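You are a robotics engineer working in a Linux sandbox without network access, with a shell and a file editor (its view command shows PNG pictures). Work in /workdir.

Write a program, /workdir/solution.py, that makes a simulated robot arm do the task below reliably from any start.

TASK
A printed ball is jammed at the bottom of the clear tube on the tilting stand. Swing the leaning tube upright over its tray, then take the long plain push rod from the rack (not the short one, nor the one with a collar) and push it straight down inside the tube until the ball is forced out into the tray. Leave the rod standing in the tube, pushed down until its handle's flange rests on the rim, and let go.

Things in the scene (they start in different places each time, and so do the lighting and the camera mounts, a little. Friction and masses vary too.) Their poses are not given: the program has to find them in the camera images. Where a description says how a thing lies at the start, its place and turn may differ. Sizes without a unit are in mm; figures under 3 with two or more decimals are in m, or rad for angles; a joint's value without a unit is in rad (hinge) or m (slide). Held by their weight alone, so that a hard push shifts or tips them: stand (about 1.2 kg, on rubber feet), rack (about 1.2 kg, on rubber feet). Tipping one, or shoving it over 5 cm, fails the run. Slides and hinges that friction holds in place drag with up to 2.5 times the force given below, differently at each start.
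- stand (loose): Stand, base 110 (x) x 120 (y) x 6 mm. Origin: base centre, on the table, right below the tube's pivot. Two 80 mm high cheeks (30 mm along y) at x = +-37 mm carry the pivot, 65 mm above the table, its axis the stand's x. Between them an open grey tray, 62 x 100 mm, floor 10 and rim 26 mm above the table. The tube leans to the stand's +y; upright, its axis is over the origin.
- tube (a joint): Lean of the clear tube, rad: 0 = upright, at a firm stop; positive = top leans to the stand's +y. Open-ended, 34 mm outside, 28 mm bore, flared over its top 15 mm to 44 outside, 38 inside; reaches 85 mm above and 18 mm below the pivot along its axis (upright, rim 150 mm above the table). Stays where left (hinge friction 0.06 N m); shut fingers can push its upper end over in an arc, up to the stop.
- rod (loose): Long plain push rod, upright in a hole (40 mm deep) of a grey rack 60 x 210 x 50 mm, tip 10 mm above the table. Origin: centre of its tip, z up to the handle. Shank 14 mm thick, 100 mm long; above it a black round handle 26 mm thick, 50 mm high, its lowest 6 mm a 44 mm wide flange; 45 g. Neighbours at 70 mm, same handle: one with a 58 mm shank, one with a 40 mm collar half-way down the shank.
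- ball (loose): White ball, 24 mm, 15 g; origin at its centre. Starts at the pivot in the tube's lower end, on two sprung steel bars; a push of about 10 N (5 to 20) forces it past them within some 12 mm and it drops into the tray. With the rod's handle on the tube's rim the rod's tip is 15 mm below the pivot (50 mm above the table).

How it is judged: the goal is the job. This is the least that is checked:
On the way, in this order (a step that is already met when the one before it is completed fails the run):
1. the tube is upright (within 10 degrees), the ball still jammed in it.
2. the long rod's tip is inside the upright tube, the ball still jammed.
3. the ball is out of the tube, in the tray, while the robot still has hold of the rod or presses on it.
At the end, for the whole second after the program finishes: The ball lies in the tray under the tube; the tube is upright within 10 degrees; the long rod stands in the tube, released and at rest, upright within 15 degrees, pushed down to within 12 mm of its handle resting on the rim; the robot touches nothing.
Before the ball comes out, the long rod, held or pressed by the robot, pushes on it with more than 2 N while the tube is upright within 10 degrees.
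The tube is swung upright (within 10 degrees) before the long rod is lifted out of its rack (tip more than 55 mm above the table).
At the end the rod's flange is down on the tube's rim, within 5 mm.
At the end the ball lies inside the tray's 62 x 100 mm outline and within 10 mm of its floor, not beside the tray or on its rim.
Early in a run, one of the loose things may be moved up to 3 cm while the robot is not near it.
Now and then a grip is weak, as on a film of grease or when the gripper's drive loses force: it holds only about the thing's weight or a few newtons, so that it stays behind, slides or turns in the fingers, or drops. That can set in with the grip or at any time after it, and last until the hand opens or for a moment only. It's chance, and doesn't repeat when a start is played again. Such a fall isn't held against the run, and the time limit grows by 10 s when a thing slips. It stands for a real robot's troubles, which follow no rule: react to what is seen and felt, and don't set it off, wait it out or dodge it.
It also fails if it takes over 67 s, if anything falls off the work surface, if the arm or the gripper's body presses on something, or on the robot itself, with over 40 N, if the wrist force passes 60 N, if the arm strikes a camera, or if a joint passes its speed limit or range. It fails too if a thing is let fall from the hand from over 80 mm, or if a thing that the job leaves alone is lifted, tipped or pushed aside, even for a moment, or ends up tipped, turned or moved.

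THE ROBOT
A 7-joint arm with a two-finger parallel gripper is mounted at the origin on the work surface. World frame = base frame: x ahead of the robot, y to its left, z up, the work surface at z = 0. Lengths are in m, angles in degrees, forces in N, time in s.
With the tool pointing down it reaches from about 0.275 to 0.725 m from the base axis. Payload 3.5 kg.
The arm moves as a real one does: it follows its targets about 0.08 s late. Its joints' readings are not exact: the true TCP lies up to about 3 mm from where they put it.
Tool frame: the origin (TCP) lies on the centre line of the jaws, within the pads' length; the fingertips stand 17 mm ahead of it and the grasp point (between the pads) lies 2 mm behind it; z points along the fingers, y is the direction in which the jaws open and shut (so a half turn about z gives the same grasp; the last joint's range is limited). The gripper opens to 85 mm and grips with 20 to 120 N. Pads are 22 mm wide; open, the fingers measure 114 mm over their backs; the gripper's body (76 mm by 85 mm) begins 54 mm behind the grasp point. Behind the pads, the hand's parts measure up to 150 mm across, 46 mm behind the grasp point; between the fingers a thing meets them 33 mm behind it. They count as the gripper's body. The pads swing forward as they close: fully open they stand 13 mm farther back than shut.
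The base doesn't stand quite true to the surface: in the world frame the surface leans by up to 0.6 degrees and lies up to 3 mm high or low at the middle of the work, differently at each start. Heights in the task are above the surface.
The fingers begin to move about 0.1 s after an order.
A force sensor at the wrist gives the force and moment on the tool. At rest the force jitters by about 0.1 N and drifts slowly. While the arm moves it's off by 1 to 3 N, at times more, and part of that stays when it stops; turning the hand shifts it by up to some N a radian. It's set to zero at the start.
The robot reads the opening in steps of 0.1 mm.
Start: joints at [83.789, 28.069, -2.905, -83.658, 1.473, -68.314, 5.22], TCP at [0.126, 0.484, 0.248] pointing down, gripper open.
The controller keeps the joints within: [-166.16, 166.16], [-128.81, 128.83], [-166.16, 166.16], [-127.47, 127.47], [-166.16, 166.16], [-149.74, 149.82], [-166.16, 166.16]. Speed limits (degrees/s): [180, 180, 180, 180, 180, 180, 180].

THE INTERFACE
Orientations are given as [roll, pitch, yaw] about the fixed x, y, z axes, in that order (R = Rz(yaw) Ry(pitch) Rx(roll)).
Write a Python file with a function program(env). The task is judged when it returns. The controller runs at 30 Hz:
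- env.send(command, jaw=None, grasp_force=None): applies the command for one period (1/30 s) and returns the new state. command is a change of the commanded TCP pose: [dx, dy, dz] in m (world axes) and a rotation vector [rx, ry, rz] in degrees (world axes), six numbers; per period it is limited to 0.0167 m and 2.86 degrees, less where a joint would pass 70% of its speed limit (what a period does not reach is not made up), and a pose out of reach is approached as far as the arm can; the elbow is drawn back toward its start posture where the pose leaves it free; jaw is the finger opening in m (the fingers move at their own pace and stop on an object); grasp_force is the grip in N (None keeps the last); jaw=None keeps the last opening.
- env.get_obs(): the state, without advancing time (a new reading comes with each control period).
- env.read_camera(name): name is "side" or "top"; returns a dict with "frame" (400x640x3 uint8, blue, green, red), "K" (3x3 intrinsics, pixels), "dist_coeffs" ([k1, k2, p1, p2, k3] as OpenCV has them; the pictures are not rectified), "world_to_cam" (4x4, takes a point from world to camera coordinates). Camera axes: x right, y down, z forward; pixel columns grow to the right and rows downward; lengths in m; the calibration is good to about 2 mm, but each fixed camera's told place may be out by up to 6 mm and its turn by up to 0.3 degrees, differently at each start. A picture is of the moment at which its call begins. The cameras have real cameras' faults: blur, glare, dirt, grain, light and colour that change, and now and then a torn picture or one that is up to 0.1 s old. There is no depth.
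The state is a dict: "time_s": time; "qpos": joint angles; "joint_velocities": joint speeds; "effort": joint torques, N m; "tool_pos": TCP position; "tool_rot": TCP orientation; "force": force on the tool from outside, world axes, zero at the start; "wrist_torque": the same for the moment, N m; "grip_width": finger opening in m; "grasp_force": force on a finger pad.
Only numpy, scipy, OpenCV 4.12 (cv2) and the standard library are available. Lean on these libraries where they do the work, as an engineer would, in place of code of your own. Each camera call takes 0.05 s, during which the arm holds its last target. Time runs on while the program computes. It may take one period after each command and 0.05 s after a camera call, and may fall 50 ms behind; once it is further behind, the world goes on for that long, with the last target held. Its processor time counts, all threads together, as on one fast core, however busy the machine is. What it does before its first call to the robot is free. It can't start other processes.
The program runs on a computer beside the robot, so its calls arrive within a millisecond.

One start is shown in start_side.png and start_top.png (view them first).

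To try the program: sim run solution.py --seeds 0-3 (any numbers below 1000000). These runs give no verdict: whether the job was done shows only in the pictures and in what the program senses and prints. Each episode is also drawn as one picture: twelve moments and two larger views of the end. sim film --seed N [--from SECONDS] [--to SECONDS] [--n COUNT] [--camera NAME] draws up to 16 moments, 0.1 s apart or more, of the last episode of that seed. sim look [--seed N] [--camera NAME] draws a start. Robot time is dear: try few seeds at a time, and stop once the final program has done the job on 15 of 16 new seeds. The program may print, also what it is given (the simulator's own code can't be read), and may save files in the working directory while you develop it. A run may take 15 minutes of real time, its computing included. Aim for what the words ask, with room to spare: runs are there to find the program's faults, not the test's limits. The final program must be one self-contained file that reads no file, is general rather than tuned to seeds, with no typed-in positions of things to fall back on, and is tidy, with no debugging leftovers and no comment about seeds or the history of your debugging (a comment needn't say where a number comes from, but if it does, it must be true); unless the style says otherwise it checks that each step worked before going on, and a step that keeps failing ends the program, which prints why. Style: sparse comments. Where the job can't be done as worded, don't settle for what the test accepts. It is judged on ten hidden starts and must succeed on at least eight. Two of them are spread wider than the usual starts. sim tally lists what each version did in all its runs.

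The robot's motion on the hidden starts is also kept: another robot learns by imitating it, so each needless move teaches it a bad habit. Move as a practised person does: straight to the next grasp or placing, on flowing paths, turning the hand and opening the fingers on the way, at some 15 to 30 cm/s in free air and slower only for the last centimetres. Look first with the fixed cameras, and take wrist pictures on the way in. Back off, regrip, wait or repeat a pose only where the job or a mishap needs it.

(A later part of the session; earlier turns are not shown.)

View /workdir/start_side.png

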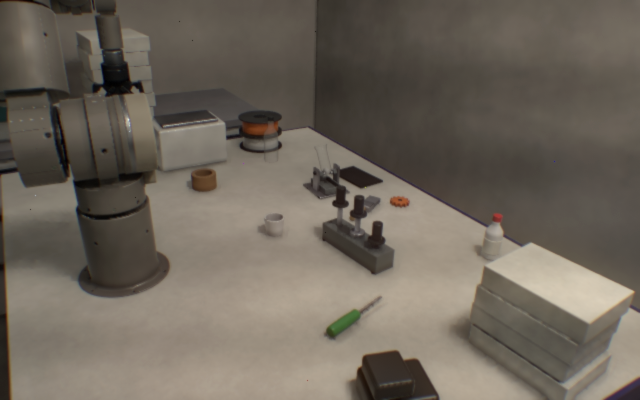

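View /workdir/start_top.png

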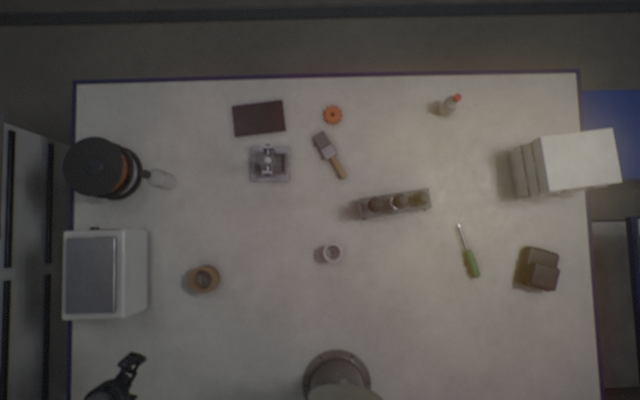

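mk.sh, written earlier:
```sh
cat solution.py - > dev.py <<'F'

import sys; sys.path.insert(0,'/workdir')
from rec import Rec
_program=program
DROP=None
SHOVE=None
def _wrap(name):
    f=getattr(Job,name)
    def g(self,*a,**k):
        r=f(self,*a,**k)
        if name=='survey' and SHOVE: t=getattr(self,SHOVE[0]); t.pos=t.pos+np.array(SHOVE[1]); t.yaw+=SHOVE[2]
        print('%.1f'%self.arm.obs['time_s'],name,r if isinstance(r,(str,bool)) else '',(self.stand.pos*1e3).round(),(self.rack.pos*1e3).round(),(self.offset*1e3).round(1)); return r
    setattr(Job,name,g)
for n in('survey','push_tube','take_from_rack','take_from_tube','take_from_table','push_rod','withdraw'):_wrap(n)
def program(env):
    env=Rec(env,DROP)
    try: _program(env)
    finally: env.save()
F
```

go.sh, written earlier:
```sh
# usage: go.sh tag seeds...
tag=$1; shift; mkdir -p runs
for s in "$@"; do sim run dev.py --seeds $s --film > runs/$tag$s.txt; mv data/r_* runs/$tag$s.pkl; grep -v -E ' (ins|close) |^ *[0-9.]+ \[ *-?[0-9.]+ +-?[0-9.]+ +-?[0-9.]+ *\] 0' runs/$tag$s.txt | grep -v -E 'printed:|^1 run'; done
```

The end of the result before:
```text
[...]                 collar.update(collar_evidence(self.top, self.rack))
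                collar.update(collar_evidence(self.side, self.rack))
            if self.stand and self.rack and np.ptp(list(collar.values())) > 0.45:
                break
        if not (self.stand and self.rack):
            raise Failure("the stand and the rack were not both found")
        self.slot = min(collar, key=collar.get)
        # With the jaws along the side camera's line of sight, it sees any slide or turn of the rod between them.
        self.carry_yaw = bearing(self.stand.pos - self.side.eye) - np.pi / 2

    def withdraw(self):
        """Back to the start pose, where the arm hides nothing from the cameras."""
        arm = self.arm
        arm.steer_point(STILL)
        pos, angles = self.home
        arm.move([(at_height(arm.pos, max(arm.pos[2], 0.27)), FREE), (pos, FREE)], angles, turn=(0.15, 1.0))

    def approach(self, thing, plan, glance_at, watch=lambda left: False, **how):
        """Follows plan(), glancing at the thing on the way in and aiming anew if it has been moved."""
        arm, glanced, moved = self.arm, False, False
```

```bash
cd /workdir && cat solution.py
```

```bash
cd /workdir && cat mk.sh go.sh zs.py pl.py; sim tally | tail -40
```

```text
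"""Swing the leaning tube upright, then push its jammed ball out with the long plain rod.

The stand and the rack are found by drawing their models into both cameras' pictures. The tube's stop, the
ball and the rim are found by touch, and the side camera checks the rod in the hand and in the tube.
Lengths are in m, angles in rad.
"""
import copy
import itertools
from collections import Counter, deque

import cv2
import numpy as np
from scipy.spatial.transform import Rotation

cv2.setNumThreads(1)

UP, LEVEL = np.array([0.0, 0.0, 1.0]), np.array([1.0, 1.0, 0.0])
PIVOT_Z, RIM_Z, TUBE_LEN, RIM_R = 0.065, 0.150, 0.085, 0.022
SHANK, FLANGE, HANDLE, TIP_Z, PITCH = 0.100, 0.006, 0.050, 0.010, 0.070
SLOTS = (-1, 0, 1)
TURNS = (-0.24, -0.12, 0.0, 0.12, 0.24)  # yaw changes tried for a thing that has been moved
REST_SLOPE = np.arcsin((RIM_R - 0.007) / SHANK)  # a lying rod rests on its flange and its tip


def unit(v):
    return v / np.linalg.norm(v)


def heading(a):
    return np.array([np.cos(a), np.sin(a), 0.0])


def bearing(v):
    return np.arctan2(v[1], v[0])


def rot_z(a):
    c, s = np.cos(a), np.sin(a)
    return np.array([[c, -s, 0], [s, c, 0], [0, 0, 1.0]])


def wrap(a, period=2 * np.pi):
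    return (a + period / 2) % period - period / 2


# ---------------------------------------------------------------- pictures

PLAN_ORIGIN, PLAN_CELL, PLAN_SHAPE = np.array([0.12, -0.64]), 0.004, (320, 192)  # a grid over the arm's reach


class View:
    """A picture with its camera's calibration."""

    def __init__(self, name, shots):
        self.name = name
        frames = [shot["frame"] for shot in shots]
        self.colour = (np.median(frames, axis=0) if len(frames) > 1 else frames[0]).astype(np.float32)
        self.grey = cv2.cvtColor(self.colour, cv2.COLOR_BGR2GRAY)
        self.K, self.dist = shots[0]["K"], shots[0]["dist_coeffs"]
        self.R, self.t = shots[0]["world_to_cam"][:3, :3], shots[0]["world_to_cam"][:3, 3]
        self.rvec = cv2.Rodrigues(self.R)[0]
        self.eye = -self.R.T @ self.t
        self.blur = 1.1 if name == "top" else 0.9

    def project(self, points):
        points = np.asarray(points, float)
        uv = cv2.projectPoints(points.reshape(-1, 3), self.rvec, self.t, self.K, self.dist)[0]
        return uv.reshape(points.shape[:-1] + (2,))

    def ray(self, uv):
        xy = cv2.undistortPoints(np.array([[uv]], float), self.K, self.dist)[0, 0]
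        return unit(self.R.T @ np.append(xy, 1))

    def point_at(self, uv, z):
        ray = self.ray(uv)
        return self.eye + ray * (z - self.eye[2]) / ray[2]

    def changes(self, before, around):
        """A copy that is dark where the picture differs from an earlier one; exposure is matched near a point."""
        u, v = np.clip(self.project(around), 0, np.array(self.grey.shape[::-1]) - 1).astype(int)
        window = np.s_[max(v - 70, 0):v + 70, max(u - 60, 0):u + 60]
        now, then = (cv2.GaussianBlur(view.colour[window], (3, 3), 0.6) + 12 for view in (self, before))
        ratio = np.log(now / then)
        ratio -= np.median(ratio, axis=1, keepdims=True)
        view = copy.copy(self)
        view.grey = np.ones_like(self.grey)
        view.grey[window] -= 0.6 * np.tanh(np.sqrt((ratio ** 2).mean(2)) / 0.3)
        return view

    def plan(self, z):
        """The picture's log brightness resampled on the PLAN grid at height z."""
        step = 8
        xs = PLAN_ORIGIN[0] + PLAN_CELL * (np.arange(PLAN_SHAPE[1] // step) * step + (step - 1) / 2)
        ys = PLAN_ORIGIN[1] + PLAN_CELL * (np.arange(PLAN_SHAPE[0] // step) * step + (step - 1) / 2)
        uv = self.project(np.dstack([*np.meshgrid(xs, ys), np.full((len(ys), len(xs)), z)]))
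        uv = cv2.resize(uv.astype(np.float32), PLAN_SHAPE[::-1])
        return np.log(cv2.remap(self.grey, uv, None, cv2.INTER_LINEAR, borderMode=cv2.BORDER_REPLICATE) + 5)


# ---------------------------------------------------------------- models

CORNERS = np.array(list(itertools.product((-1, 1), repeat=3)), float)
BOX_FACES = [([0, 1, 3, 2], [4, 5, 7, 6]), ([0, 1, 5, 4], [2, 3, 7, 6]), ([0, 2, 6, 4], [1, 3, 7, 5])]
RING = np.array([heading(a) for a in np.arange(16) * np.pi / 8])
SPHERE = np.vstack([RING * np.cos(a) + UP * np.sin(a) for a in np.radians([-60, -30, 0, 30, 60])] + [UP, -UP])


def box(name, x, y, z0, z1, dx, dy, layer=1):
    return name, "box", layer, np.array([x, y, (z0 + z1) / 2]) + CORNERS * [dx / 2, dy / 2, (z1 - z0) / 2]


def disc(name, x, y, z0, z1, d, layer=1):
    return name, "disc", layer, np.vstack([RING * d / 2 + [x, y, z] for z in (z0, z1)])


def stand_model():
    parts = [box("base", 0, 0, 0, 0.006, 0.110, 0.120, -1), box("floor", 0, 0, 0.006, 0.010, 0.062, 0.100, 0),
             ("ball", "ball", 1, SPHERE * 0.012 + UP * PIVOT_Z)]
    for s in (-1, 1):
        parts += [box("cheek", s * 0.037, 0, 0.006, 0.080, 0.006, 0.030),
                  box("wall", s * 0.030, 0, 0.006, 0.026, 0.002, 0.100),
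                  box("wall", 0, s * 0.049, 0.006, 0.026, 0.062, 0.002),
                  box("pin", s * 0.025, 0, 0.058, 0.072, 0.017, 0.014),
                  box("bolt", s * 0.043, 0, 0.060, 0.070, 0.005, 0.010)]
    return parts


def handle_model(y, neck):
    return [disc("flange", 0, y, neck, neck + FLANGE, 0.044), disc("handle", 0, y, neck + FLANGE, neck + HANDLE, 0.026)]


def rod_model(shank=SHANK):
    """The long rod along z, with the underside of its flange at the origin."""
    return handle_model(0, 0) + [disc("shank", 0, 0, -shank, 0, 0.014)]


def rack_model(short, collars=(), empty=None):
    parts = [box("rack", 0, 0, 0, 0.050, 0.060, 0.210, 0)]
    for slot in (s for s in SLOTS if s != empty):
        y, neck = slot * PITCH, TIP_Z + (0.058 if slot == short else SHANK)
        parts += handle_model(y, neck)
        if slot in collars:
            parts += [disc(f"shade{slot}", 0, y, 0.05, 0.05, 0.042), disc(f"collar{slot}", 0, y, 0.058, 0.064, 0.040)]
        parts.append(disc("stub" if slot == short else "shank", 0, y, 0.064 if slot in collars else 0.05, neck, 0.014))
    return parts


def polygons(view, parts, pos, R):
    """The model's visible faces, far to near, as (label, pixel outline)."""
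    eye = R.T @ (view.eye - pos)
    uv = view.project(np.vstack([p[3] for p in parts]) @ R.T + pos)
    uv = np.split(uv, np.cumsum([len(p[3]) for p in parts])[:-1])
    mids = [p[3].mean(0) for p in parts]
    faces = []
    for i in sorted(range(len(parts)), key=lambda i: (parts[i][2], *np.round(mids[i] * np.sign(eye), 4))):
        name, shape, _, pts = parts[i]
        if shape == "box":
            for axis in range(3):
                if not pts[0, axis] < eye[axis] < pts[7, axis]:
                    faces.append((name + "xyz"[axis], uv[i][BOX_FACES[axis][int(eye[axis] > pts[7, axis])]]))
        else:
            faces.append((name, cv2.convexHull(uv[i].astype(np.float32))[:, 0]))
            if shape == "disc":
                faces.append((name + "z", uv[i][16:] if (eye - mids[i]) @ (pts[16] - pts[0]) > 0 else uv[i][:16]))
    return faces


class Patch:
    """Compares part of a picture with a drawn model. Each kind of face takes the brightness that fits best,
    and both are band-passed, so that lighting and soft shadows matter little."""
    FINE = 3

    def __init__(self, view, faces, margin=7, hidden=()):
        self.view = view
        uv = np.vstack([f[1] for f in faces])
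        size = np.array(view.grey.shape[::-1])
        self.lo = np.clip(uv.min(0).astype(int) - margin, 0, size - 8)
        hi = np.clip(uv.max(0).astype(int) + margin + 1, self.lo + 8, size)
        crop = view.grey[self.lo[1]:hi[1], self.lo[0]:hi[0]]
        self.shape = crop.shape
        shown = np.ones(self.shape, np.float32)
        for _, outline in hidden:
            cv2.fillConvexPoly(shown, (outline - self.lo).round().astype(np.int32), 0)
        self.shown = cv2.erode(shown, np.ones((3, 3)))[..., None]
        self.seen = self.band(crop[..., None] / np.float32(np.percentile(crop, 85)), 0.6).ravel()
        rows, cols = np.indices(np.multiply(self.shape, self.FINE)) // self.FINE
        self.cell = (rows * self.shape[1] + cols).ravel()

    def band(self, img, blur):
        img = cv2.GaussianBlur(img, (7, 7), blur).reshape(img.shape) * self.shown
        mean = cv2.blur(img, (9, 9)).reshape(img.shape) / (cv2.blur(self.shown, (9, 9))[..., None] + 1e-4)
        return img - mean * self.shown

    def layers(self, faces, shift, names):
        canvas = np.zeros(np.multiply(self.shape, self.FINE), np.uint8)
        for name, uv in faces:
            pts = (uv + shift - self.lo + 0.5) * self.FINE - 0.5
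            pts = 16 * (pts - np.clip(pts - pts.mean(0), -0.45, 0.45))
            label = names.index(name) + 1 if name in names else 0
            cv2.fillConvexPoly(canvas, pts.round().astype(np.int32), label, shift=4)
        n = len(names) + 1
        cover = np.bincount(self.cell * n + canvas.ravel(), minlength=self.seen.size * n)
        cover = cover.reshape(*self.shape, n)[..., 1:].astype(np.float32) / self.FINE ** 2
        return self.band(cover, np.hypot(self.view.blur, 0.6)).reshape(self.seen.size, -1)

    def match(self, faces, shift):
        """Returns the share of the contrast that the model explains; gain is the amount."""
        names = sorted({f[0] for f in faces})
        A = self.layers(faces, shift, names)
        w = np.ones_like(self.seen)
        for _ in range(2):
            Aw = A * w[:, None]
            tone = np.linalg.solve(Aw.T @ A + 0.02 * np.eye(len(names)), Aw.T @ self.seen).astype(np.float32)
            drawn = A @ tone
            w = 1 / (1 + ((self.seen - drawn) / 0.05) ** 2)
        self.names, self.tone, self.drawn, self.w = names, tone, drawn, w
        contrast = np.log1p((self.seen / 0.05) ** 2).sum() + 1
        self.gain = float(contrast + np.log(w).sum())
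        self.score = self.gain / contrast
        return self.score

    def slide(self, faces, reach):
        """The shift, within reach (pixels across, pixels down), at which the model explains most."""
        across, down = np.broadcast_to(reach, 2)
        A = self.layers(faces, 0, sorted({f[0] for f in faces}))
        seen = np.pad(np.tanh(self.seen / 0.15).reshape(self.shape), ((down, down), (across, across)))
        b = np.dstack([cv2.matchTemplate(seen, a.reshape(self.shape), cv2.TM_CCORR) for a in A.T.copy()])
        score = ((b @ np.linalg.inv(A.T @ A + 0.2 * np.eye(A.shape[1]))) * b).sum(2)
        return np.array(cv2.minMaxLoc(score)[3], float) - reach

    def refine(self, draw, angle, shift, rounds=4):
        """Gauss-Newton on one angle of the model and its shift in the picture."""
        for _ in range(rounds):
            self.match(draw(angle), shift)
            gy, gx = np.gradient(self.drawn.reshape(self.shape))
            turned = [self.layers(draw(angle + d), shift, self.names) @ self.tone for d in (-0.025, 0.025)]
            J = np.column_stack([-gx.ravel(), -gy.ravel(), (turned[1] - turned[0]) / 0.05])
            Jw = J * self.w[:, None]
            step = 1.4 * np.linalg.solve(Jw.T @ J + 1e-6 * np.eye(3), Jw.T @ (self.seen - self.drawn))
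            step = np.clip(step, [-1.5, -1.5, -0.1], [1.5, 1.5, 0.1])
            shift, angle = shift + step[:2], angle + step[2]
            if np.abs(step[:2]).max() < 0.08 and abs(step[2]) < 0.004:
                break
        self.match(draw(angle), shift)
        return angle, shift


# ---------------------------------------------------------------- finding things

def plan_peaks(score, count):
    rows, cols = np.indices(score.shape)
    xy = PLAN_ORIGIN + PLAN_CELL * np.dstack([cols, rows])
    reach = np.linalg.norm(xy, axis=2)
    ahead = (reach > 0.24) & (reach < 0.80) & (abs(xy[..., 1]) < 1.7 * xy[..., 0])
    peak = ahead & (score == cv2.dilate(score, np.ones((15, 15))))
    found = sorted(zip(*np.nonzero(peak)), key=lambda rc: -score[rc])[:count]
    return [(rc, np.append(xy[rc], 0)) for rc in found]


def plan_grid(half, yaw):
    """Object-frame x and y of the cells of a square template."""
    u, v = np.meshgrid(*[np.arange(-half, half + 1) * PLAN_CELL] * 2)
    return u * np.cos(yaw) + v * np.sin(yaw), v * np.cos(yaw) - u * np.sin(yaw)


def mean_under(img, mask):
    return cv2.filter2D(img, -1, (mask / mask.sum()).astype(np.float32))


def spread_under(img, mask):
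    return np.sqrt(np.maximum(mean_under(img ** 2, mask) - mean_under(img, mask) ** 2, 0) + 0.05 ** 2)


def stand_guesses(top):
    """A white spot, with the dark tray round it, on the plain lighter table."""
    high, low = top.plan(PIVOT_Z), top.plan(0.02)
    r = np.hypot(*plan_grid(24, 0))
    ring, outside = (r > 0.016) & (r < 0.026), (r > 0.075) & (r < 0.095)
    spot = mean_under(high, r < 0.009) - mean_under(high, ring)
    tray = mean_under(low, outside) - mean_under(low, (r > 0.018) & (r < 0.045))
    score = np.minimum(spot, 2 * tray) / (spread_under(high, ring) + spread_under(low, outside))
    return [pos for _, pos in plan_peaks(score, 4)]


def rack_guesses(top):
    """A dark bar with three darker spots."""
    img = top.plan(0.06)
    yaws = np.radians(np.arange(-90, 90, 12))
    scores = []
    for yaw in yaws:
        x, y = plan_grid(34, yaw)
        bar = (abs(x) < 0.032) & (abs(y) < 0.107)
        spots = np.hypot(x, wrap(y, PITCH)) < 0.02
        around = (abs(x) < 0.065) & (abs(y) < 0.135)
        shape = -1.0 * bar - 0.5 * (bar & spots)
        shape = (shape - shape[around].mean()) * around
        scores.append(cv2.filter2D(img, -1, (shape / (shape ** 2).sum()).astype(np.float32)))
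    best = np.max(scores, 0) / spread_under(img, np.hypot(x, y) < 0.13)
    which = np.argmax(scores, 0)
    return [(pos, yaws[which[rc]]) for rc, pos in plan_peaks(best, 4)]


def meet(rays, z, weight=4):
    """The point nearest to the cameras' rays and, with more weight, to the height z."""
    A, b = weight * np.outer(UP, UP), weight * z * UP
    for eye, d in rays:
        across = np.eye(3) - np.outer(d, d)
        A, b = A + across, b + across @ eye
    return np.linalg.solve(A, b)


class Thing:
    """A model and its pose on the table, as the cameras have it. shift holds, for each camera, how far off
    that pose it sees the thing, which comes of the errors in their calibration."""
    MID = 0.05

    def __init__(self, parts, pos, yaw, screen=None):
        self.parts, self.pos, self.yaw, self.screen = parts, pos, yaw, screen
        self.shift = dict(screen.shift) if screen else {"top": np.zeros(2), "side": np.zeros(2)}
        self.score, self.gain = {}, {}

    def faces(self, view, yaw=None, parts=None):
        faces = polygons(view, parts or self.parts, self.pos, rot_z(self.yaw if yaw is None else yaw))
        return [(name, uv + self.shift[view.name]) for name, uv in faces]

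    def fit(self, view, reach, turn=0.0):
        """Returns the fitted patch, the yaw and the pixel of the thing's middle, less the known shift."""
        faces = self.faces(view, self.yaw + turn)
< truncated lines 329-804 >
...elf):
        """Shuts the jaws, yielding sideways as they centre on the handle."""
        arm = self.arm
        arm.jaw, arm.grip = 0.0, GRIP
        arm.hold(4)
        zero, gripped = arm.baseline(2), 0
        for _ in range(24):
            force = arm.force(zero)
            gripped += arm.obs["grip_width"] < 0.029
            if gripped > 12 or (gripped > 2 and np.linalg.norm(force[:2]) < 1.2):
                break
            arm.step(arm.pos + give_way(force, 0.6) * DT)

    def holding(self):
        return 0.019 < self.arm.obs["grip_width"] < 0.031

    def let_go(self):
        self.arm.steer_point(STILL)
        self.arm.jaw = OPEN
        for _ in range(20):
            self.arm.step()
            if self.arm.obs["grip_width"] > 0.036:
                break

    def grasp(self, tip):
        """Closes on the handle, anew if the grip is weak, and makes the rod's tip the steered point."""
        arm = self.arm
        lever = arm.target_rot.inv().apply(tip - arm.pos)
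        for _ in range(3):
            self.close_jaws()
            found = self.holding()
            if found and arm.obs["grasp_force"] > WEAK:
                arm.steer_point(lever)
                return True
            self.let_go()
            if not found:
                break
        return False

    def take_from_rack(self, after_swing):
        arm, rack = self.arm, self.rack

        def tip():
            return rack.pos + self.offset + rot_z(rack.yaw) @ [0, self.slot * PITCH, TIP_Z]

        def plan():
            grip = tip() + (SHANK + GRIP_ABOVE_NECK) * UP
            legs = self.leave_tube() if after_swing and arm.pos[2] < 0.18 else []
            legs += [(at_height(grip, TRAVEL_Z), FREE), (grip + 0.025 * UP, 0.2), (grip, 0.08)]
            across = wrap(rack.yaw + np.pi / 2 - self.carry_yaw, np.pi)
            return legs, np.array([0, self.carry_yaw + across - np.clip(across, -0.5, 0.5)])

        if np.linalg.norm((tip() - arm.pos)[:2]) < 0.006:
            self.let_go()
            arrived = arm.move([(tip() + (SHANK + GRIP_ABOVE_NECK) * UP, 0.1)], watch=self.entering(1.0))
        else:
            arrived = self.approach(rack, plan, 0.13, self.entering(0.05), radius=0.045, turn=(0.1, 0.8))
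        arm.brake()
        if not (arrived and self.grasp(tip())):
            return False
        self.offset = self.offset + (arm.pos - tip()) * LEVEL
        return True

    def take_from_tube(self, neck, axis):
        arm = self.arm
        grip = neck + GRIP_ABOVE_NECK * axis
        tilt = np.arcsin(axis @ heading(self.carry_yaw))
        above = at_height(grip, max(grip[2] + 0.06, min(arm.pos[2], 0.28)))
        arm.move([(above, FREE)], np.array([tilt, self.carry_yaw]))
        arrived = arm.move([(grip + 0.03 * UP, 0.15), (grip, 0.06)], watch=self.entering(0.05))
        if not (arrived and self.grasp(neck - SHANK * axis)):
            return False
        arm.move([(at_height(self.tube_axis(), arm.pos[2] + 0.004), 0.05)], np.array([0, self.carry_yaw]))
        return True

    def hand_fits(self, grip, rot):
        """Whether the hand can come down and in to this grasp clear of the stand, the tube and the rack."""
        solids = [(self.stand, part[3]) for part in self.stand.parts + [disc("tube", 0, 0, 0.1, RIM_Z, 2 * RIM_R)]]
        solids += [(self.rack, part[3]) for part in rack_model(self.rack.short, empty=self.slot)]
        solids += [(self.rack, np.array([[x, y, 0.05] for x in (-0.03, 0.03) for y in np.arange(-0.1, 0.11, 0.02)]))]
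        points = np.vstack([thing.pos + self.offset + pts @ rot_z(thing.yaw).T for thing, pts in solids])
        back = grip - 0.06 * rot.apply(UP)
        for tcp in [grip, (grip + back) / 2] + [back + rise * UP for rise in (0, 0.04, 0.08)]:
            x, y, z = rot.inv().apply(points - tcp).T
            for half_x, half_y, front, rear in HAND:
                if np.any((abs(x) < half_x) & (abs(y) < half_y) & (z < front) & (z > rear)):
                    return False
        return True

    def take_from_table(self, neck, axis):
        """Takes the lying rod from its handle's end with a slanted hand. Returns the angles that stand it up."""
        arm = self.arm
        yaw = bearing(neck) + wrap(bearing(axis) - bearing(neck))
        grip = neck + (GRIP_ABOVE_NECK + 0.002) * axis
        grip[2] = max(grip[2] + 0.003, neck[2] + 0.004)
        clear = [p for p in np.radians([35, 30, 25, 20, 15, 10, 5]) if self.hand_fits(grip, hand_rotation([p, yaw]))]
        if not clear:
            raise Failure("the rod lies too close to the stand or the rack to be picked up")
        easy = [p for p in clear if reach_excess(grip + 0.05 * UP, hand_rotation([p, yaw]), STILL)[0] < -0.01]
        pitch = easy[0] if easy else clear[max(len(clear) - 2, 0)]
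        angles, upright = np.array([pitch, yaw]), np.array([pitch - np.arccos(axis[2]), self.carry_yaw])
        if abs(yaw - bearing(neck)) > np.radians(145):
            angles = np.array([-pitch, yaw - np.copysign(np.pi, yaw - bearing(neck))])
            upright = upright * [-1, 1] + [0, np.pi]
        back = grip - 0.06 * hand_rotation(angles).apply(UP)
        legs = [(at_height(back, 0.25), FREE), (back + 0.03 * UP, 0.2), (back, 0.07), (grip, 0.04)]
        if not arm.move(legs, angles, turn=(0.0, 0.7), watch=self.entering(0.2, 0.044)):
            arm.brake()
            arm.move([(arm.pos + 0.006 * UP, 0.05)])
            if np.linalg.norm(arm.point - grip) > 0.012:
                return None
        return upright if self.grasp(neck - SHANK * axis) else None

    # ------------------------------------------------------------ using the rod

    def tube_axis(self):
        return self.stand.pos + self.offset

    def put_back(self, bottom):
        """Lowers the rod into its hole, slowly wherever a rod that has slid could touch. True if it is in."""
        arm, zero = self.arm, self.arm.baseline(8)
        while self.holding() and arm.pos[2] > bottom[2] + 0.008:
            if arm.force(zero)[2] > 4:
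                arm.relieve()
                return arm.point[2] < bottom[2] + 0.036
            speed = np.interp(arm.pos[2] - bottom[2], [0.08, 0.11], [0.025, 0.15])
            arm.steer(-UP * (max(speed, 0.06) if arm.obs["grasp_force"] < WEAK else speed), 1.5)
        arm.brake()
        return True

    def carry(self, upright=None):
        """Brings the rod's tip over the tube, from the rack or, given the angles that stand it up, from the table.
        Returns where the rod is then thought to be."""
        arm, start = self.arm, self.arm.pos
        axis = self.tube_axis()
        legs = [(start + 0.045 * UP, 0.16), (at_height(start, CARRY_Z), FREE),
                (at_height(axis, CARRY_Z), FREE), (axis + HOVER_Z * UP, 0.12)]
        risen = 0.15 / (0.22 + np.linalg.norm((axis - start)[:2]))
        angles = np.array([0, self.carry_yaw]) if upright is None else upright
        may_return = upright is None

        def over_hole():
            return may_return and np.linalg.norm((arm.pos - start)[:2]) < 0.001

        def watch(left):
            return not self.holding() or (arm.obs["grasp_force"] < WEAK and over_hole())

        while not arm.move(legs, angles, end_speed=0.05, radius=0.07, turn=(risen, 0.93), watch=watch):
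            stayed = over_hole() and arm.point[2] < 0.10
            arm.brake()
            if not self.holding():
                return "rack" if stayed else "unknown"
            if self.put_back(start):
                return "rack"
            legs, may_return = legs[1:], False
        return "hand"

    def aim(self):
        """Measures the rod against the stand in the side view, and brings its tip to the mouth of the tube."""
        arm, stand = self.arm, self.stand
        for _ in range(3):
            tcp, rot, neck = arm.obs["tool_pos"], arm.rot, arm.point + SHANK * UP
            side, = self.look("side")
            rod = see_standing_rod(side, self.side, stand.shift["side"], neck - self.offset - 0.012 * UP, in_hand=True)
            if rod:
                break
            arm.brake()
        angles = arm.angles
        if rod:
            # A small slide or tilt is within the picture's error, and the arm's own reading is kept.
            axis, slid = Rotation.from_rotvec(arm.lean).apply(UP), (neck - self.offset - rod[0]) @ rod[1]
            middle = rod[0] + self.offset - (SHANK / 2 - slid * (slid < 0.008)) * rod[1]
            tilt = np.arcsin((rod[1] - axis) @ heading(angles[1]))
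            if abs(tilt) > 0.06:
                axis, angles = rod[1], angles - [tilt, 0]
            arm.steer_point(rot.inv().apply(middle - SHANK / 2 * axis - tcp))
        seen = stand.sight([side])
        if seen is None and "side" in stand.gain:
            arm.brake()
            seen = stand.sight([side], TURNS)
        moved = seen[0] - stand.pos if seen else STILL
        if np.linalg.norm(moved) > 0.007 or abs(moved @ heading(self.carry_yaw)) > 0.003:
            stand.pos, stand.yaw = seen
        mouth = self.tube_axis() + (RIM_Z + 0.008) * UP
        over = at_height(mouth, max((arm.pos[2] + mouth[2]) / 2, mouth[2] + 0.004))
        arm.move([(over, 0.1), (mouth, 0.06)], angles, end_speed=0.04, watch=lambda left: not self.holding())

    def push_rod(self):
        """Feeds the rod down, through the ball's resistance, until its flange meets the rim. Once the ball has
        been felt to give, a light touch is the rim; otherwise the push goes on past any ball's force."""
        arm, zero = self.arm, self.arm.baseline(8)
        floor = self.tube_axis()[2]
        pressed, ball_out, stuck = [], False, 0
        while self.holding():
            force, tip = arm.force(zero), arm.point[2] - floor
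            at_mouth = tip > RIM_Z - 0.03
            if at_mouth:
                stuck += force[2] > 4
                if stuck > 12 or force[2] > 12:
                    arm.relieve()
                    return "blocked"
                speed = np.interp(tip - RIM_Z, [-0.012, -0.002], [0.09, 0.04])
                speed *= np.clip(1.8 - force[2] / 2.2, -0.15, 1)
            else:
                if force[2] > (4 if ball_out else 28):
                    arm.relieve()
                    return "seated"
                if tip < SEATED_Z - 0.04:
                    return "blocked"
                if force[2] > 2.5:
                    pressed.append(tip)
                elif len(pressed) < 4:
                    pressed = []
                elif tip < pressed[0] - 0.016:
                    ball_out = True
                to_rim = tip - pressed[0] + 0.025 if len(pressed) > 1 else tip - SEATED_Z
                speed = np.interp(to_rim, [0.003, 0.008, 0.036, 0.048], [0.016, 0.03, 0.03, 0.09])
                speed *= np.clip(1.2 - force[2] / 25, 0.25, 1)
            sideways = give_way(force, 0.6 + abs(arm.angles[0]), 0.008) if at_mouth or force[2] < 3 else STILL
            arm.steer(sideways - speed * UP, 1.2)
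        return "dropped"

    def insert(self):
        """True once the rod feels seated, False if it has left the fingers."""
        arm = self.arm
        for nudge in (0.0, 0.009, -0.018, 0.027):
            self.offset = self.offset + nudge * heading(self.carry_yaw + np.pi / 2)
            self.aim()
            outcome = self.push_rod()
            if outcome != "blocked":
                return outcome == "seated"
            print("The rod did not go down the tube; aiming again")
            arm.brake()
            arm.move([(at_height(arm.pos, max(HOVER_Z, arm.pos[2] + 0.02)), 0.15)])
        raise Failure("the rod would not go down the tube")

    def release(self):
        """Lets go, and draws the fingers clear of a handle that may stand on the ball."""
        arm = self.arm
        seated = self.holding()
        arm.brake()
        self.let_go()
        clear = arm.pos - 0.03 * arm.rot.apply(UP)
        arm.move([(clear, 0.2), (at_height(clear, max(clear[2] + 0.005, 0.245 if seated else 0.27)), FREE)])

    def rod_in_tube(self):
        neck = self.stand.pos + (RIM_Z + 0.013) * UP
        for shots in (1, 3):
            side, = self.look("side", shots=shots)
            rod = see_standing_rod(side, self.side, self.stand.shift["side"], neck, in_hand=False)
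            if rod and np.linalg.norm((rod[0] - neck)[:2]) < RIM_R and abs(rod[0][2] - neck[2]) < 0.024:
                return rod[0] + self.offset, rod[1]
        return None

    def search_for_rod(self):
        """Returns the place and axis of the lying rod, or None if it stands in the rack."""
        rack = self.rack
        for _ in range(2):
            views = self.look("top", "side", shots=3)
            gain = 0.0
            for view in views:
                patch = Patch(view, rack.faces(view))
                for sign, parts in ((1, rack.parts), (-1, rack_model(rack.short, empty=self.slot))):
                    gain += sign * patch.match(rack.faces(view, parts=parts), 0)
            if gain > 0:
                return None
            rod = find_lying_rod(views[0], self.top, (rack.shift["top"] + self.stand.shift["top"]) / 2)
            if rod:
                return rod[0] + self.offset + UP * (rack.pos[2] + self.stand.pos[2]) / 2, rod[1]
        raise Failure("the rod fell and was not found")

    def run(self):
        self.survey()
        self.swing_tube()
        where, rod = "rack", None
        for attempt in range(6):
            if where == "tube":
                seated = self.take_from_tube(*rod) and self.push_rod() == "seated"
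            else:
                if where == "rack":
                    where = self.carry() if self.take_from_rack(attempt == 0) else "unknown"
                else:
                    upright = self.take_from_table(*rod)
                    where = "unknown" if upright is None else self.carry(upright)
                if where == "rack":
                    print("The grip was weak and the rod is in the rack; taking it again")
                    continue
                seated = where == "hand" and self.insert()
            self.release()
            rod = self.rod_in_tube()
            if rod is None:
                self.withdraw()
                rod = self.rod_in_tube()
            if rod and rod[0][2] - self.stand.pos[2] < RIM_Z + (0.017 if seated else 0.006):
                print("Done: the rod is pushed home, with its flange on the rim" if seated else
                      "The rod slipped from the fingers in the tube and went home by itself")
                return
            if rod:
                print("The rod stands in the tube but is not pushed home; taking it again")
                where = "tube"
            else:
                print("The rod is not in the tube; looking for it")
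                rod = self.search_for_rod()
                where = "table" if rod else "rack"
        raise Failure("the rod kept slipping")


def program(env):
    try:
        Job(env).run()
    except Failure as why:
        print("Stopped:", why)
```

```text
cat solution.py - > dev.py <<'F'

import sys; sys.path.insert(0,'/workdir')
from rec import Rec
_program=program
DROP=None
SHOVE=None
def _wrap(name):
    f=getattr(Job,name)
    def g(self,*a,**k):
        r=f(self,*a,**k)
        if name=='survey' and SHOVE: t=getattr(self,SHOVE[0]); t.pos=t.pos+np.array(SHOVE[1]); t.yaw+=SHOVE[2]
        print('%.1f'%self.arm.obs['time_s'],name,r if isinstance(r,(str,bool)) else '',(self.stand.pos*1e3).round(),(self.rack.pos*1e3).round(),(self.offset*1e3).round(1)); return r
    setattr(Job,name,g)
for n in('survey','push_tube','take_from_rack','take_from_tube','take_from_table','push_rod','withdraw'):_wrap(n)
def program(env):
    env=Rec(env,DROP)
    try: _program(env)
    finally: env.save()
F
# usage: go.sh tag seeds...
tag=$1; shift; mkdir -p runs
for s in "$@"; do sim run dev.py --seeds $s --film > runs/$tag$s.txt; mv data/r_* runs/$tag$s.pkl; grep -v -E ' (ins|close) |^ *[0-9.]+ \[ *-?[0-9.]+ +-?[0-9.]+ +-?[0-9.]+ *\] 0' runs/$tag$s.txt | grep -v -E 'printed:|^1 run'; done
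import pickle,sys,cv2,numpy as np
from vis import *
rows=[]
for n in sys.argv[1:]:
    log,sh=pickle.load(open(f'runs/{n}.pkl','rb'))
    V=[View(a,[r]) for a,o,r in sh[:2]]; S=find_stand(*V,find_rack(*V)); o=[]
    for a,ob,r in [x for x in sh if x[0]=='side'][-6:]:
        v=View(a,[r]); u=v.project(S.pos+.15*UP); c=cv2.getRectSubPix(r['frame'],(80,130),tuple(u.round())).astype(np.float32)
        c=cv2.resize(np.clip((c/np.percentile(c,95))**.8*235,0,255).astype(np.uint8),(320,520),interpolation=cv2.INTER_CUBIC)
        cv2.putText(c,'%s %.1f'%(n,ob['time_s']),(5,15),0,.5,(0,255,255)); o.append(c)
    rows.append(np.hstack(o+[o[0]*0]*(6-len(o))))
cv2.imwrite('pics/z.png',np.vstack(rows))
import pickle,sys,cv2,numpy as np
rows=[]
for n in sys.argv[1:]:
    log,sh=pickle.load(open(f'runs/{n}.pkl','rb'))
    t=np.array([l[2]['time_s'] for l in log]); im=np.full((220,1800,3),255,np.uint8); sx=1800/max(t[-1],16)
    def P(y,sc,col,o=190): cv2.polylines(im,[np.c_[t*sx,o-np.array(y)*sc].astype(np.int32)],False,col,1,cv2.LINE_AA)
    for k in range(0,40,5): cv2.line(im,(0,190-k*5),(1800,190-k*5),(225,225,225))
    for k in range(int(t[-1])+1): cv2.putText(im,str(k),(int(k*sx),215),0,.35,(0,0,0))
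    F=np.array([l[2]['force'] for l in log])
    P(F[:,0],5,(0,0,255));P(F[:,1],5,(0,170,0));P(F[:,2],5,(255,0,0))
    P([l[2]['tool_pos'][2] for l in log],500,(0,0,0));P([l[2]['grip_width'] for l in log],2000,(200,0,200));P([l[2]['grasp_force'] for l in log],2,(0,160,255))
    cv2.putText(im,n,(5,15),0,.5,(0,0,0)); rows.append(im)
cv2.imwrite('pics/p.png',np.vstack(rows))
versions 1-5: 31 runs
version 6, dev.py: 3 runs, on seeds 4,6,8; peak wrist force 67 N, highest fall 168 mm, largest shift of a thing to be left alone 90 mm
version 7, dev.py: 10 runs, on seeds 4-5,12,16-22; peak wrist force 16 N, highest fall 40 mm, largest shift of a thing to be left alone 0 mm
version 8, dev.py: 10 runs, on seeds 16,18,20,22-28; peak wrist force 58 N, highest fall 40 mm, largest shift of a thing to be left alone 5 mm
version 9, dev.py: 1 runs, on seeds 29; peak wrist force 4 N, highest fall 24 mm, largest shift of a thing to be left alone 0 mm
version 10, dev.py: 1 runs, on seeds 30; peak wrist force 15 N, highest fall 41 mm, largest shift of a thing to be left alone 0 mm
version 11, dev.py: 1 runs, on seeds 31; peak wrist force 35 N, highest fall 163 mm, largest shift of a thing to be left alone 0 mm
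version 12, dev.py: 2 runs, on seeds 8,32; peak wrist force 8 N, highest fall 182 mm, largest shift of a thing to be left alone 5 mm
version 13, dev.py: 1 runs, on seeds 33; peak wrist force 8 N, highest fall 20 mm, largest shift of a thing to be left alone 0 mm
version 14, dev.py: 1 runs, on seeds 34; peak wrist force 21 N, highest fall 37 mm, largest shift of a thing to be left alone 0 mm
version 15, dev.py: 1 runs, on seeds 29; peak wrist force 4 N, highest fall 2 mm, largest shift of a thing to be left alone 0 mm
version 16, dev.py: 1 runs, on seeds 31; peak wrist force 22 N, highest fall 163 mm, largest shift of a thing to be left alone 23 mm
version 17, dev.py: 1 runs, on seeds 34; peak wrist force 21 N, highest fall 32 mm, largest shift of a thing to be left alone 0 mm
The program as it stands hasn't run.
```

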